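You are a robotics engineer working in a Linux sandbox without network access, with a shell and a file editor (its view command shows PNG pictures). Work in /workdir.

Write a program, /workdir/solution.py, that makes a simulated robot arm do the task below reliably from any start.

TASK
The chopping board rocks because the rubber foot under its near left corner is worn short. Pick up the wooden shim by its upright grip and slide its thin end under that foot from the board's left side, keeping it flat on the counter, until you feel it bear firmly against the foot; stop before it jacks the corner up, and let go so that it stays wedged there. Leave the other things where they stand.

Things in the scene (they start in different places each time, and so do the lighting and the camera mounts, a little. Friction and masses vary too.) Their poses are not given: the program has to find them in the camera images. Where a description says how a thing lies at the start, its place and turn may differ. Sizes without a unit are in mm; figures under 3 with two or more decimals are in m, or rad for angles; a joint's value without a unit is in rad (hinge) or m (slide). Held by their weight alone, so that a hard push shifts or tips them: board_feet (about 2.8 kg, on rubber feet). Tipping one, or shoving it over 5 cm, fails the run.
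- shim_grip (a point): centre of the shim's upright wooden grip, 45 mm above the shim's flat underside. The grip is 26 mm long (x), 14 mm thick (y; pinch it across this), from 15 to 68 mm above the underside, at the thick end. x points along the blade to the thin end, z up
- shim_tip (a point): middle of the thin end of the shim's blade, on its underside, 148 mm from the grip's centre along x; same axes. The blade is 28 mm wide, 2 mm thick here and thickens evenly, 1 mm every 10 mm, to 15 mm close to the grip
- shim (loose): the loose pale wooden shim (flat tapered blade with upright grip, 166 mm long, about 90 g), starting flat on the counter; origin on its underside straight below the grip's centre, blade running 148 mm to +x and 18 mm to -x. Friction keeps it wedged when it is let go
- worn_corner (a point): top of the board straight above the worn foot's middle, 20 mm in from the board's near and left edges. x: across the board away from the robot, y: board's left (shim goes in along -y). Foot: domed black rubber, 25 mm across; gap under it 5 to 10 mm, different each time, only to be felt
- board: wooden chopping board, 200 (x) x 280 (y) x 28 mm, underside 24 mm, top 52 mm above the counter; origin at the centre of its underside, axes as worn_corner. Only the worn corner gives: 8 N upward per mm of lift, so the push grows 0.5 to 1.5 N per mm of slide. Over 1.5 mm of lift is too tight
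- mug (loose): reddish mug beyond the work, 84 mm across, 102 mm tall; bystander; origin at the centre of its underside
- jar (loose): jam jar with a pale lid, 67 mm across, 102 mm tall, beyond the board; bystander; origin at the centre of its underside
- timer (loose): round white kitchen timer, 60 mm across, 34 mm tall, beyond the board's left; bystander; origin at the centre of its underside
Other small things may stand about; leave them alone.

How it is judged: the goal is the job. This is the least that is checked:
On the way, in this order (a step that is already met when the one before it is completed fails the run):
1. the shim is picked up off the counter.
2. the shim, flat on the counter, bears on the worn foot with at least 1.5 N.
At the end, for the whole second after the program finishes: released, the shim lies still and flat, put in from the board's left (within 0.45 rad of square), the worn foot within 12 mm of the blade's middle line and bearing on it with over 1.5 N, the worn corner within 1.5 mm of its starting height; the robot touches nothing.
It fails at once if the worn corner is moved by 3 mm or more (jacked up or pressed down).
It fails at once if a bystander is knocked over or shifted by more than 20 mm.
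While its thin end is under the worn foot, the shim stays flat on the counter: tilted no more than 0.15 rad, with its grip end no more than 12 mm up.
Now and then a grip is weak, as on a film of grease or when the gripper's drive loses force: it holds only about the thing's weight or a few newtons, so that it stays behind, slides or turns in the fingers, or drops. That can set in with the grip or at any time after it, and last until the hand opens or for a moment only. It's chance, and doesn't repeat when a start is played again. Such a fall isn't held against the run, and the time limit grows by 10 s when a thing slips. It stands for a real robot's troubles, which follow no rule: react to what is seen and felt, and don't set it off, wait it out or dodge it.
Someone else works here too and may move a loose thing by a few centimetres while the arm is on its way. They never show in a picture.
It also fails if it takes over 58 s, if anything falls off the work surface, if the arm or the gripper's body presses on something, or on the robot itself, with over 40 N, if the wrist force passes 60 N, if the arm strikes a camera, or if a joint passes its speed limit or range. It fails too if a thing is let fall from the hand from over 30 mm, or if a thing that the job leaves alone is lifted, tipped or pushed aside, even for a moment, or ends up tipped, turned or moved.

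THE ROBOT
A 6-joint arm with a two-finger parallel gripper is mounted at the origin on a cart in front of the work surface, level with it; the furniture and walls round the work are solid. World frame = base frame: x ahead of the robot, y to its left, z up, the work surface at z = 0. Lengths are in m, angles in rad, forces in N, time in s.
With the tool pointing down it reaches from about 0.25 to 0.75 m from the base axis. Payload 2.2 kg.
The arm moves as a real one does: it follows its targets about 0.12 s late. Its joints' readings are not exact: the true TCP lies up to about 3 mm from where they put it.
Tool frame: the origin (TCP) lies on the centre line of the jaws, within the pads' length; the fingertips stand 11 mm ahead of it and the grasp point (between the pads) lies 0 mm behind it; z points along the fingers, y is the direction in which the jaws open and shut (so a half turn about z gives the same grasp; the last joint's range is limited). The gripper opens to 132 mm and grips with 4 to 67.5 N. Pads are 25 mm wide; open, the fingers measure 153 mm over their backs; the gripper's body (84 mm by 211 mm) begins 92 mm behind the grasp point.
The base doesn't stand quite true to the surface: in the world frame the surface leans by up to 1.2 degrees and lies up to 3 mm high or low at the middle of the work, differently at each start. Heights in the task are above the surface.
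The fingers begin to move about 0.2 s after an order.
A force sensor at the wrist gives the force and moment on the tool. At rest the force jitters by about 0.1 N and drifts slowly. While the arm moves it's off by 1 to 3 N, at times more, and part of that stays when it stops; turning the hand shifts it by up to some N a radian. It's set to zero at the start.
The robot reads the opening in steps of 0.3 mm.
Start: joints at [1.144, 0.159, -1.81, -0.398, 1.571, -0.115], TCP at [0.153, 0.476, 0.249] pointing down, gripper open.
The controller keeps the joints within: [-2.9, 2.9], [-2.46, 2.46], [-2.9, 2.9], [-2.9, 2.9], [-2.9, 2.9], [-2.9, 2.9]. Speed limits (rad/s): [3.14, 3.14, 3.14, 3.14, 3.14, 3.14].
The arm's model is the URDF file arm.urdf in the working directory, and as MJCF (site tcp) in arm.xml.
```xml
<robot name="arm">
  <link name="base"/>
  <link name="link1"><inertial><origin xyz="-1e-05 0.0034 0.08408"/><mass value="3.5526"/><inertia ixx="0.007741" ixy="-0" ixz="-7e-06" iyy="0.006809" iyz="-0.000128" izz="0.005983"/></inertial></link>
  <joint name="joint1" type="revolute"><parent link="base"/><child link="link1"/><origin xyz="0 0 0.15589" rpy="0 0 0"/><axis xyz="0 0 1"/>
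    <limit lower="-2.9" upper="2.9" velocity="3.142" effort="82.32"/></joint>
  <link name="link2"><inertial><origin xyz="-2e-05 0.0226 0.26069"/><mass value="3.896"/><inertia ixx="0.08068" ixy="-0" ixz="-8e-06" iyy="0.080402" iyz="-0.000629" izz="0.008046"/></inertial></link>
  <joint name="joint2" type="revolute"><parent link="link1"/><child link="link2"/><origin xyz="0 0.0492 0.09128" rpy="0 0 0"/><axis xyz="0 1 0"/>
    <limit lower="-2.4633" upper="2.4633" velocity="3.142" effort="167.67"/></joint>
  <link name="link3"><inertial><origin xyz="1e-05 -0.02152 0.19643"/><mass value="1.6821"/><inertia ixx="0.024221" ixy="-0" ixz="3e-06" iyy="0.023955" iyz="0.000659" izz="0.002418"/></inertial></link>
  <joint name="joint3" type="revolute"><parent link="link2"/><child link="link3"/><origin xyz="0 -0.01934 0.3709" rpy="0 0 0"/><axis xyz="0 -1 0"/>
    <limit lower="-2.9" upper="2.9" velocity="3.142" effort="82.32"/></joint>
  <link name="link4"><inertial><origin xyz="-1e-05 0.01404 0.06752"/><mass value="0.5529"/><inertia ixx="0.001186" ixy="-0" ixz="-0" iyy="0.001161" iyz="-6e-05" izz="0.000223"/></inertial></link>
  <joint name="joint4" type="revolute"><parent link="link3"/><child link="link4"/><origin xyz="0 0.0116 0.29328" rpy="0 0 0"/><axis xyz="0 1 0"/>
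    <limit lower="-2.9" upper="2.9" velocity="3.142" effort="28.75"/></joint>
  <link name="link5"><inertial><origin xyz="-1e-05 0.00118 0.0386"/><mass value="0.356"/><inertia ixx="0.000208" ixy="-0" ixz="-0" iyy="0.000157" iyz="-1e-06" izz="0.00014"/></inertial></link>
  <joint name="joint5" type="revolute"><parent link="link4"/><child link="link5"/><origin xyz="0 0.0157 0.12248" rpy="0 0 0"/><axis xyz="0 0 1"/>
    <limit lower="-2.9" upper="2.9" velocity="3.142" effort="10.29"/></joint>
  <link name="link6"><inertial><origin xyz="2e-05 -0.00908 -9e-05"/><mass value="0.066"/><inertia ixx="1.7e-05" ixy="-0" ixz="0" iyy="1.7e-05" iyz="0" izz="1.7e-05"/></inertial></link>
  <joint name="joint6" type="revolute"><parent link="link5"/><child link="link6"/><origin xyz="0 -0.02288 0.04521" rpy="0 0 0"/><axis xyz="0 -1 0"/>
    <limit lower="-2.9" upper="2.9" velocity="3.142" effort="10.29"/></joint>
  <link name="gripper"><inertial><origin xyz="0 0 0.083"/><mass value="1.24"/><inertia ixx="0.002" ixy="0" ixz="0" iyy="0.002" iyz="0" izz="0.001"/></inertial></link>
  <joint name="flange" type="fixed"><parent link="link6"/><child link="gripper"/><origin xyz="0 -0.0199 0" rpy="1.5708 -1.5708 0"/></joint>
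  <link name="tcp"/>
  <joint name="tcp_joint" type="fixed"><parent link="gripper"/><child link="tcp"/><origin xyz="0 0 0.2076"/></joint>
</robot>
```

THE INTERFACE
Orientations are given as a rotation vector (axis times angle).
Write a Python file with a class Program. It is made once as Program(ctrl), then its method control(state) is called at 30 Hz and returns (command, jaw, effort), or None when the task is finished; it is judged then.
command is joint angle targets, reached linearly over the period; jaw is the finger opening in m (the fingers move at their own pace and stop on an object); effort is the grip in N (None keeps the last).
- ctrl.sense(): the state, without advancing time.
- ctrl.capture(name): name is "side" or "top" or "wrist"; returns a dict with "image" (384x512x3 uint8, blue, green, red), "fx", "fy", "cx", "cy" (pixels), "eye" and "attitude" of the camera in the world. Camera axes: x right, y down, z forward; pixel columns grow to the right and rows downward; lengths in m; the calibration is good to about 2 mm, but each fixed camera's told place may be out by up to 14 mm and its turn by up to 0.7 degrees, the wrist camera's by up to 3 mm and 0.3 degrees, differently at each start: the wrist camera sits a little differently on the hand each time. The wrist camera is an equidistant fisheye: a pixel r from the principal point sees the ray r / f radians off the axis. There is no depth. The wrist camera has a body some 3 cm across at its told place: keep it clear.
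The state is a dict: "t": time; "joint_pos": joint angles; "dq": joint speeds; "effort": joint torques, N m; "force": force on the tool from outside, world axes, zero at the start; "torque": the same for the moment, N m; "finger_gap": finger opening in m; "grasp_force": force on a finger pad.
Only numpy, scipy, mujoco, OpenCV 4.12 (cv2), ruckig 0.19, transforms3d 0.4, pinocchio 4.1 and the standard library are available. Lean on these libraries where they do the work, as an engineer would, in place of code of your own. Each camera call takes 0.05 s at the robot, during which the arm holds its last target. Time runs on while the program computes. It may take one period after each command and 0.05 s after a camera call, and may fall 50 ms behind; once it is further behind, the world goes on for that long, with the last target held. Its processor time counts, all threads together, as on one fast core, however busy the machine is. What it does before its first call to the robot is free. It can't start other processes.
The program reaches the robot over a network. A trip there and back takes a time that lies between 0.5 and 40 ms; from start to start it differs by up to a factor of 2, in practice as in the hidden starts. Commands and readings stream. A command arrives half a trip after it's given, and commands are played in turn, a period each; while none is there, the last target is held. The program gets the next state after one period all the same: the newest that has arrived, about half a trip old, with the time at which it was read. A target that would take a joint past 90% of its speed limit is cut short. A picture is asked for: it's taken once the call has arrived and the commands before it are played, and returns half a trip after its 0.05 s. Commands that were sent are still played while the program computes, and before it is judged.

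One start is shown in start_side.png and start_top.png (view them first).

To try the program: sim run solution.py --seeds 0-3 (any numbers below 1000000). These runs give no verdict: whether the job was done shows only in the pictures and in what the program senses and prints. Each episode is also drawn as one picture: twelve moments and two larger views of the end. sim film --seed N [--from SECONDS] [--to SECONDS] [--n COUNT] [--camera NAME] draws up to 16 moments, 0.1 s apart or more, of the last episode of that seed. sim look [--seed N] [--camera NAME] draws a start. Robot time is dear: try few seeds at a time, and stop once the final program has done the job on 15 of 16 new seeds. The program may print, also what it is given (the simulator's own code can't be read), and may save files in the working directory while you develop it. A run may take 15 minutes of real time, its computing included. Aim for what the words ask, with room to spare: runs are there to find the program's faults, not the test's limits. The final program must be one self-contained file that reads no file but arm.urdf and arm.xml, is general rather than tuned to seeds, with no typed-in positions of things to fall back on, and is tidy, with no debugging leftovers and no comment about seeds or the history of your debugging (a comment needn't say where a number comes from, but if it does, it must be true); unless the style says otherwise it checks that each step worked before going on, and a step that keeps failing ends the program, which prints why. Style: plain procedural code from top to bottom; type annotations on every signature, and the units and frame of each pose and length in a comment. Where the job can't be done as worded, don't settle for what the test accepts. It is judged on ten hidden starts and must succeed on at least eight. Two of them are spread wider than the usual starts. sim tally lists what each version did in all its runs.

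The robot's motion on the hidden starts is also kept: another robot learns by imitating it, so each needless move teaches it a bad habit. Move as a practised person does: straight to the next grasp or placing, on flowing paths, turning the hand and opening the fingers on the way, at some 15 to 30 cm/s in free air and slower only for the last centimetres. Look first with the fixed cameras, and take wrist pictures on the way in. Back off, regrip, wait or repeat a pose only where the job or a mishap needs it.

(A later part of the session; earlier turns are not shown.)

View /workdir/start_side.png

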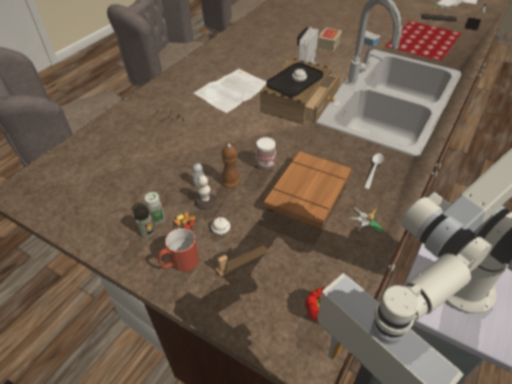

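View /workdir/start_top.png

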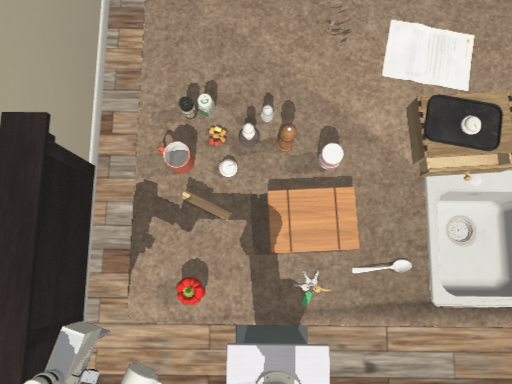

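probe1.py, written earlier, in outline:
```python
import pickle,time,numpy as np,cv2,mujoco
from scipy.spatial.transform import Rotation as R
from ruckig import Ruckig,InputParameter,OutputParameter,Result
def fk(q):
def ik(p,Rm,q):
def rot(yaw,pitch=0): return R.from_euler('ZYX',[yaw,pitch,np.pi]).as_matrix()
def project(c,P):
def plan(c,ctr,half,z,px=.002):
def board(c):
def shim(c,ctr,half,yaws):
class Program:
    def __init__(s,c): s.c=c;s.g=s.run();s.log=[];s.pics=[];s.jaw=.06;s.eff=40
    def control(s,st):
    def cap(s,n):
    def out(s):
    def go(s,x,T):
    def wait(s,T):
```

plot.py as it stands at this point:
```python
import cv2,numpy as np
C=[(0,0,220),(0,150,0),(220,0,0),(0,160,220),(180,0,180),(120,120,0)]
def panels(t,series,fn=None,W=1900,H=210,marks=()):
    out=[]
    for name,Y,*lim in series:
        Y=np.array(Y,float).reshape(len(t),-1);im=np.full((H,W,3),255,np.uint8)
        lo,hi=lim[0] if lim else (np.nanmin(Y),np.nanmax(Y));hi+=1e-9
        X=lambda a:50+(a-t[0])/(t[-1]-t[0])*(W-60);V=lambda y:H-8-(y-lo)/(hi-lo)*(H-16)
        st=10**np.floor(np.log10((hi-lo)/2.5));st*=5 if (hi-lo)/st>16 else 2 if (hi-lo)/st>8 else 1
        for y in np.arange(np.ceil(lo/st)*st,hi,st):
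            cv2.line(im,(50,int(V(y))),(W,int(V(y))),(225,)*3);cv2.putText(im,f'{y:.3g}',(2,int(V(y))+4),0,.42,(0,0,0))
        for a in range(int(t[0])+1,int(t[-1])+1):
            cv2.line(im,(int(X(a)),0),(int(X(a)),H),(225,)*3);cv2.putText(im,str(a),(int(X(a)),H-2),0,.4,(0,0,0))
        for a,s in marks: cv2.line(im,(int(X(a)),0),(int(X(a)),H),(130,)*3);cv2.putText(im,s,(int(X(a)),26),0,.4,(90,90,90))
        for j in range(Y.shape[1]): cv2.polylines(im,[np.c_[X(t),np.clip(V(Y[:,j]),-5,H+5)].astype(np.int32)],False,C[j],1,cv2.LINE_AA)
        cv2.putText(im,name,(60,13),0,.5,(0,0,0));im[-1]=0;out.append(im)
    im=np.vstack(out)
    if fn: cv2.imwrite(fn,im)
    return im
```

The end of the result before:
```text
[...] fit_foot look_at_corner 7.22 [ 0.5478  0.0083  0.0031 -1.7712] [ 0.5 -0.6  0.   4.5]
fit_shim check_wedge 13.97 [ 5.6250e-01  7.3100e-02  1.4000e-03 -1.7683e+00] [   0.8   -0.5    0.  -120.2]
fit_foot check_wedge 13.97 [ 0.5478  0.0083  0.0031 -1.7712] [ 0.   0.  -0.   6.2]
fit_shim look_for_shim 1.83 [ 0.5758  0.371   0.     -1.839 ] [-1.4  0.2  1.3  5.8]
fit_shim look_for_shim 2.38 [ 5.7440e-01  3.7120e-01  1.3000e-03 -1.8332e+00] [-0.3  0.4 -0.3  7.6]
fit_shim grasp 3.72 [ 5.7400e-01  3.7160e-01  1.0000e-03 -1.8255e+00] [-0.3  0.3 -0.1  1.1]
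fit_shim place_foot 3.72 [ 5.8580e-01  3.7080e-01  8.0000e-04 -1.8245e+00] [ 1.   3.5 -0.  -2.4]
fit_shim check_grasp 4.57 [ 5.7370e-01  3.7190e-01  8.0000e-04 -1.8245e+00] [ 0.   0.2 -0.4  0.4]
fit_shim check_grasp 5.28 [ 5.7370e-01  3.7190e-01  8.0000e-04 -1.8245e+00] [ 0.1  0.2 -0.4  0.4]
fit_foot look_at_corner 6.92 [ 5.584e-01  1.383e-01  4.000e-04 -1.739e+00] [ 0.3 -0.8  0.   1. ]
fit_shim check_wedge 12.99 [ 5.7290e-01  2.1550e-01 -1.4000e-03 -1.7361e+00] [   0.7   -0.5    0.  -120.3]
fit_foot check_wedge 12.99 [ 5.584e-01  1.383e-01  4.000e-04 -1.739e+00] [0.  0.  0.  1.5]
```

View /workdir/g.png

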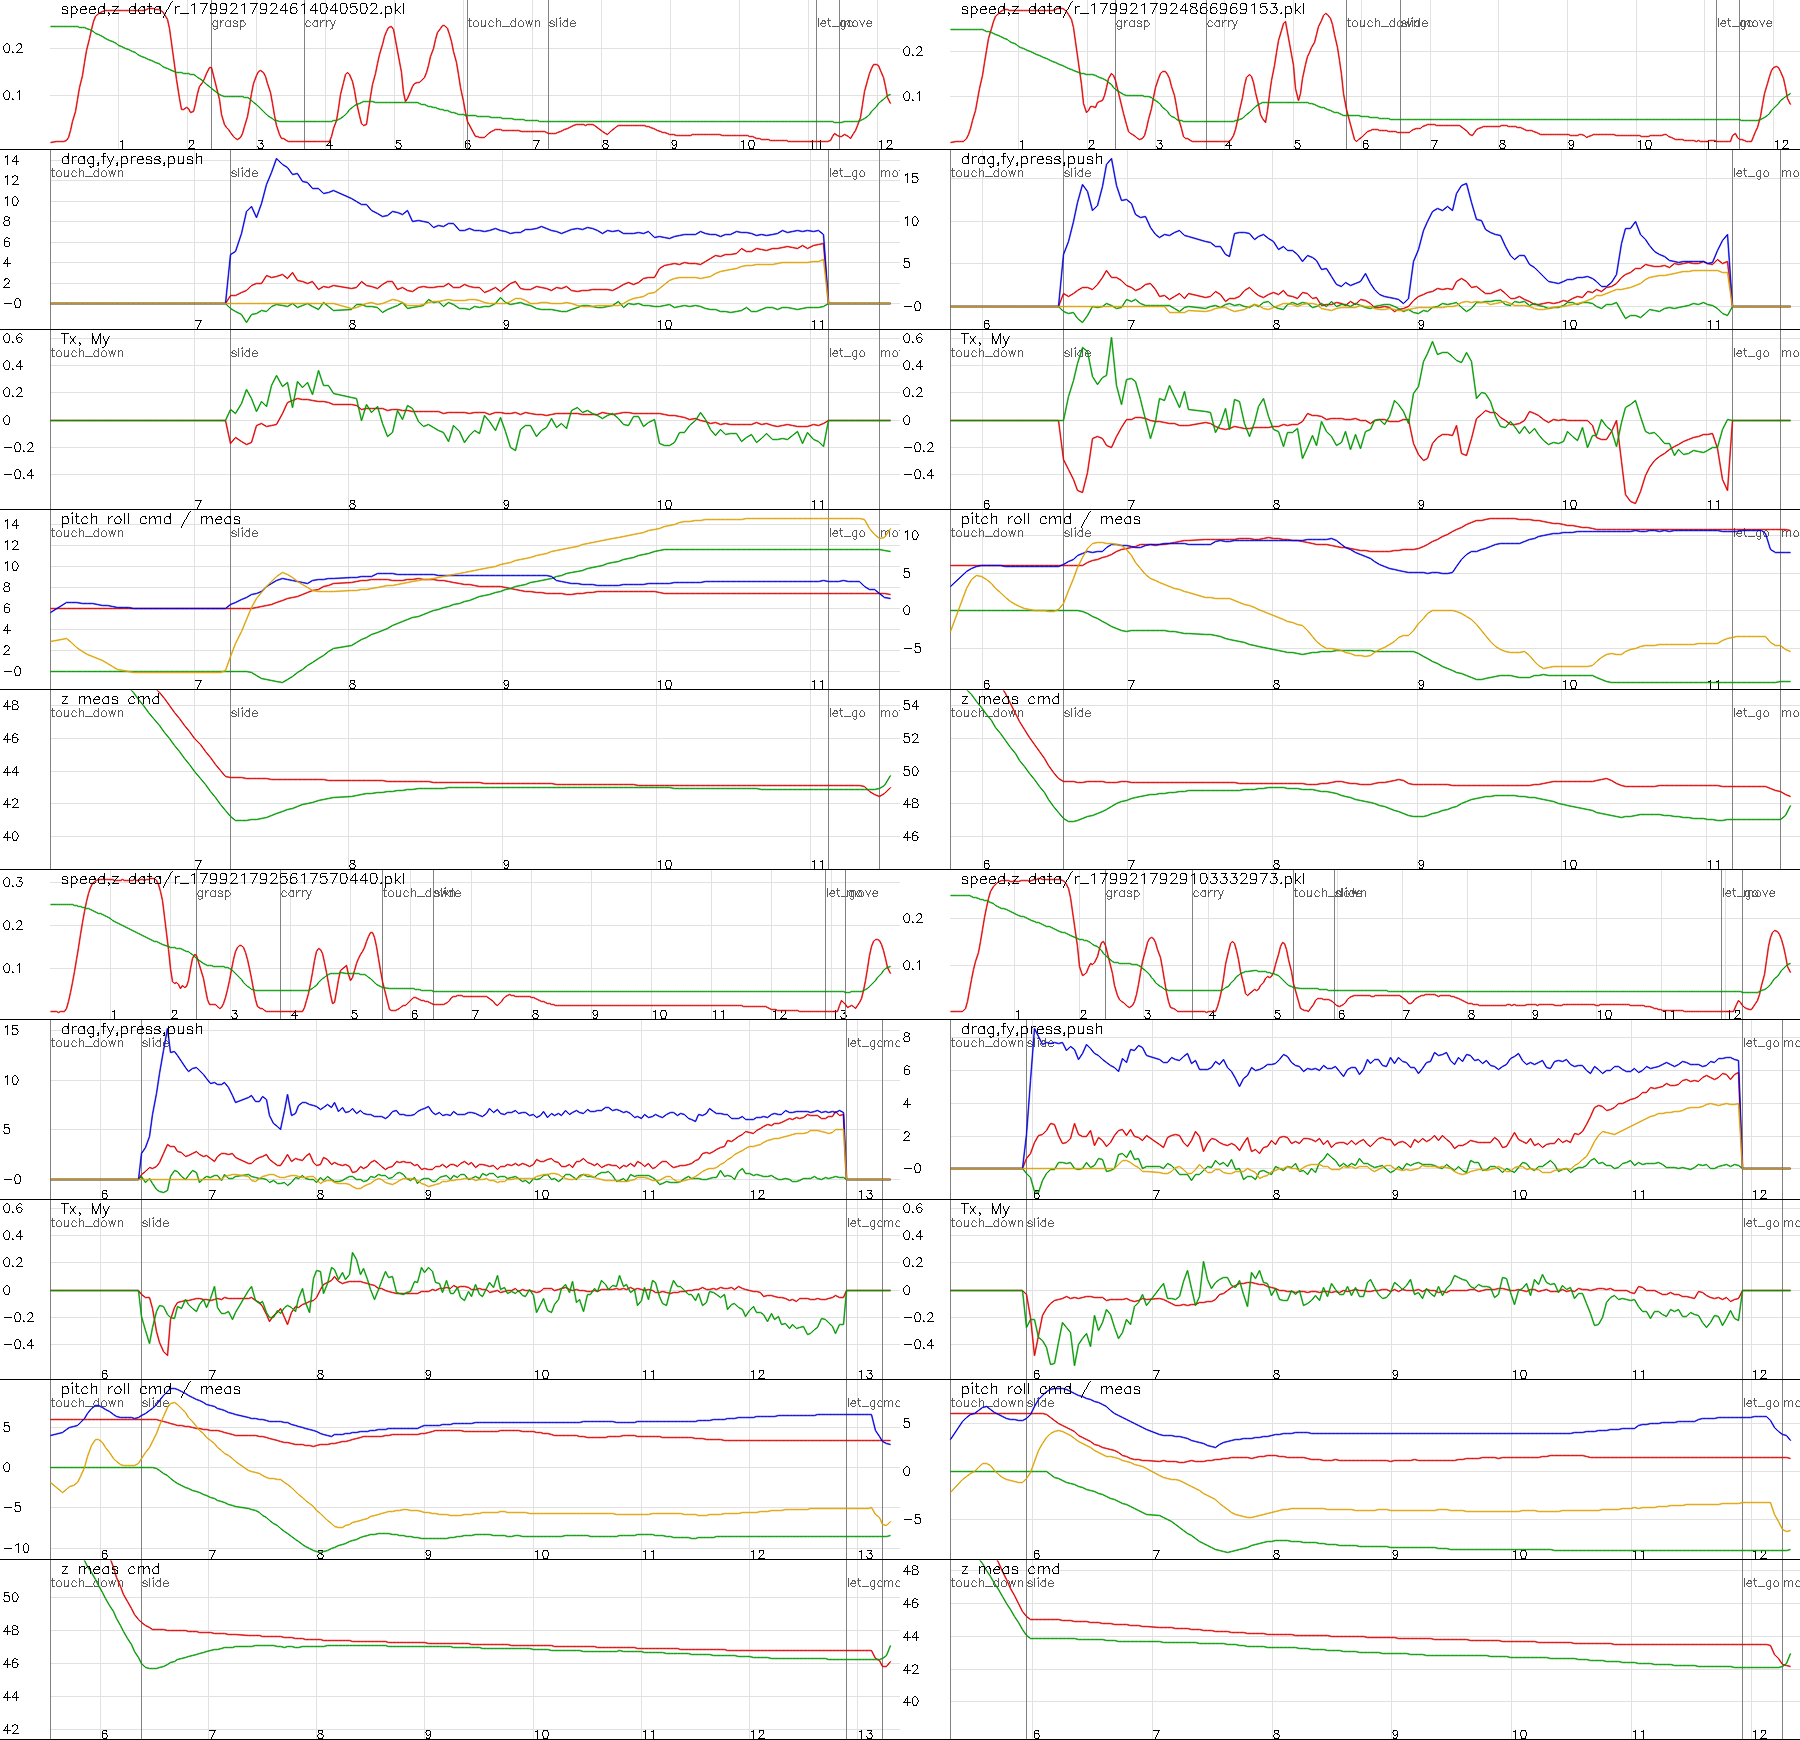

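```bash
cd /workdir; sim tally | tail -2; cat > pd.py <<'E'
import pickle,glob,sys,cv2,numpy as np
for f in sorted(glob.glob('data/r_*'))[-int(sys.argv[1]):]:
    log,pics,ex=pickle.load(open(f,'rb'))
    L=[l for l in log if 'depth' in l];d=np.array([l['depth'] for l in L])*1e3;p=np.array([l['push'] for l in L])
    print(f[-12:],np.round([p[abs(d-d[-1]-x)<.6].mean() for x in np.arange(-11,.1,1)],1),'pre max',p[d<d[-1]-10].max().round(1))
E
python3 pd.py 4
```

View /workdir/w0.png

```text
version 3, dbg.py: 4 runs, on seeds 0-3; peak wrist force 16 N, highest fall 0 mm, largest shift of a thing to be left alone 0 mm
The program as it stands hasn't run.
14040502.pkl [-0.2 -0.1 -0.   0.4  0.7  1.2  1.9  2.4  2.5  2.8  3.7  4.1] pre max 0.6
66969153.pkl [-0.4 -0.1  0.   0.2  0.6  1.1  1.5  1.9  2.1  3.   3.9  4.1] pre max 0.6
17570440.pkl [-0.1 -0.1  0.1  0.5  0.9  1.3  1.7  2.2  3.   3.7  4.5  4.9] pre max 0.6
03332973.pkl [-0.2 -0.2 -0.   0.   0.2  0.8  1.6  2.2  2.2  2.8  3.5  3.9] pre max 0.5
```

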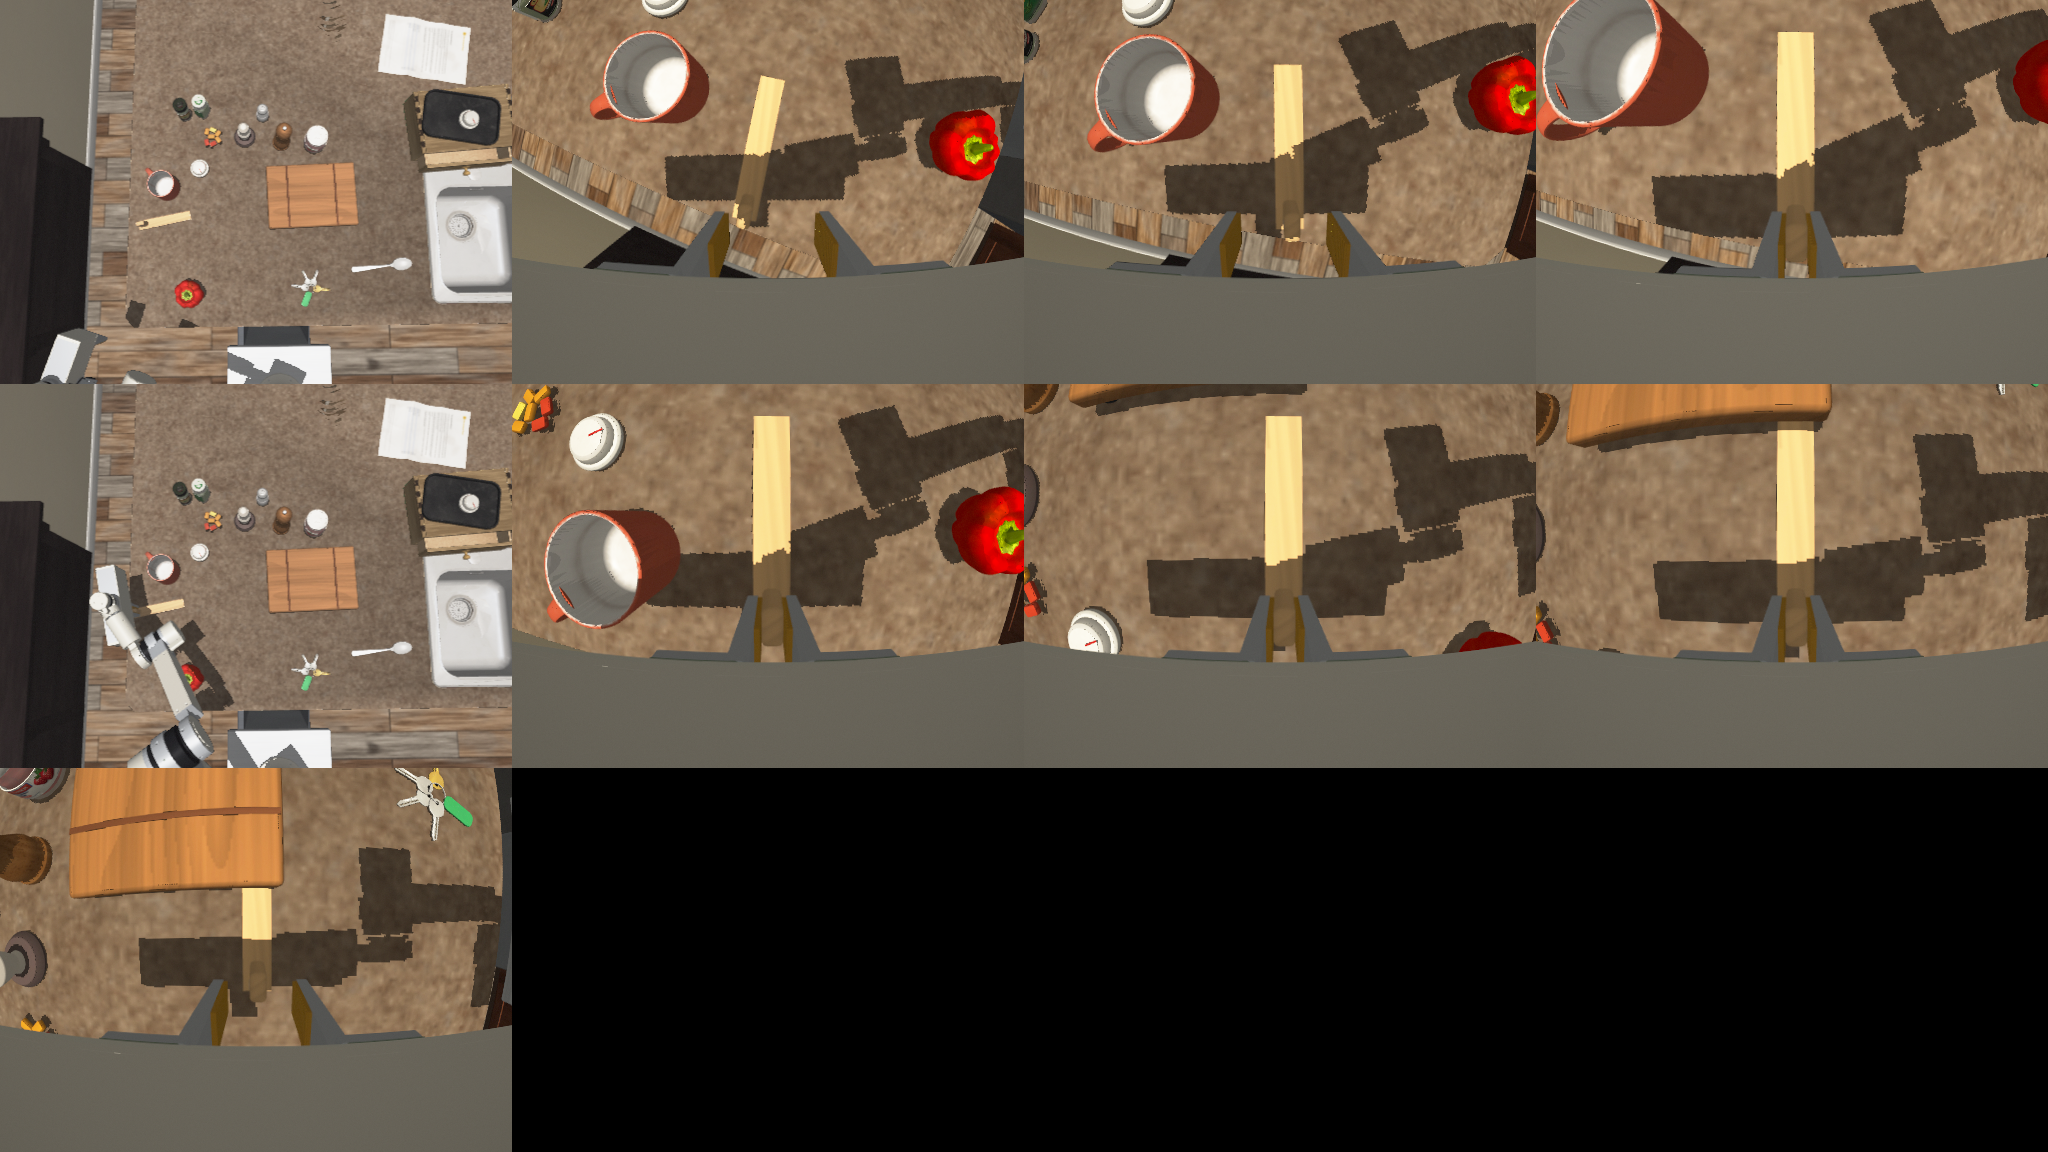

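```bash
cd /workdir; cat > pj.py <<'E'
import pickle,glob,sys,cv2,numpy as np
from probe1 import fk,ik
from scipy.spatial.transform import Rotation as R
from plot import panels
ims=[]
for a in sys.argv[1:]:
    f=glob.glob(f'data/r_*{a}.pkl')[0]
    log,pics,ex=pickle.load(open(f,'rb'));log=[l for l in log if l['ph'] in('touch_down','slide')]
    t=np.array([l['t'] for l in log]);q=np.array([l['joint_pos'] for l in log]);qs=np.array([l['q'] for l in log])
    qc=np.array([ik(l['cmd'][:3],R.from_euler('ZYX',l['cmd'][3:]+[0,0,np.pi]).as_matrix(),l['joint_pos']) for l in log])
    qd=np.array([np.interp(t-.168,t,qc[:,j]) for j in range(6)]).T
    E=np.array([l['effort'] for l in log]);F=np.array([l['force'] for l in log])
    D=lambda j:np.c_[qd[:,j]-qd[40,j],q[:,j]-qd[40,j],qs[:,j]-qd[40,j]]*1e3
    ims.append(panels(t,[('F',F),('q-qdes 1..4',(q-qd)[:,:4]*1e3,(-10,10)),('offset',(qs-qc)[:,:4]*1e3),('eff',(E-E[15])[:,:4]),('q2 des meas sent',D(1)),('q3',D(2)),('q4',D(3))],W=950,H=200))
cv2.imwrite('g.png',np.hstack(ims))
E
python3 pj.py 66969153 14040502
```

View /workdir/g.png

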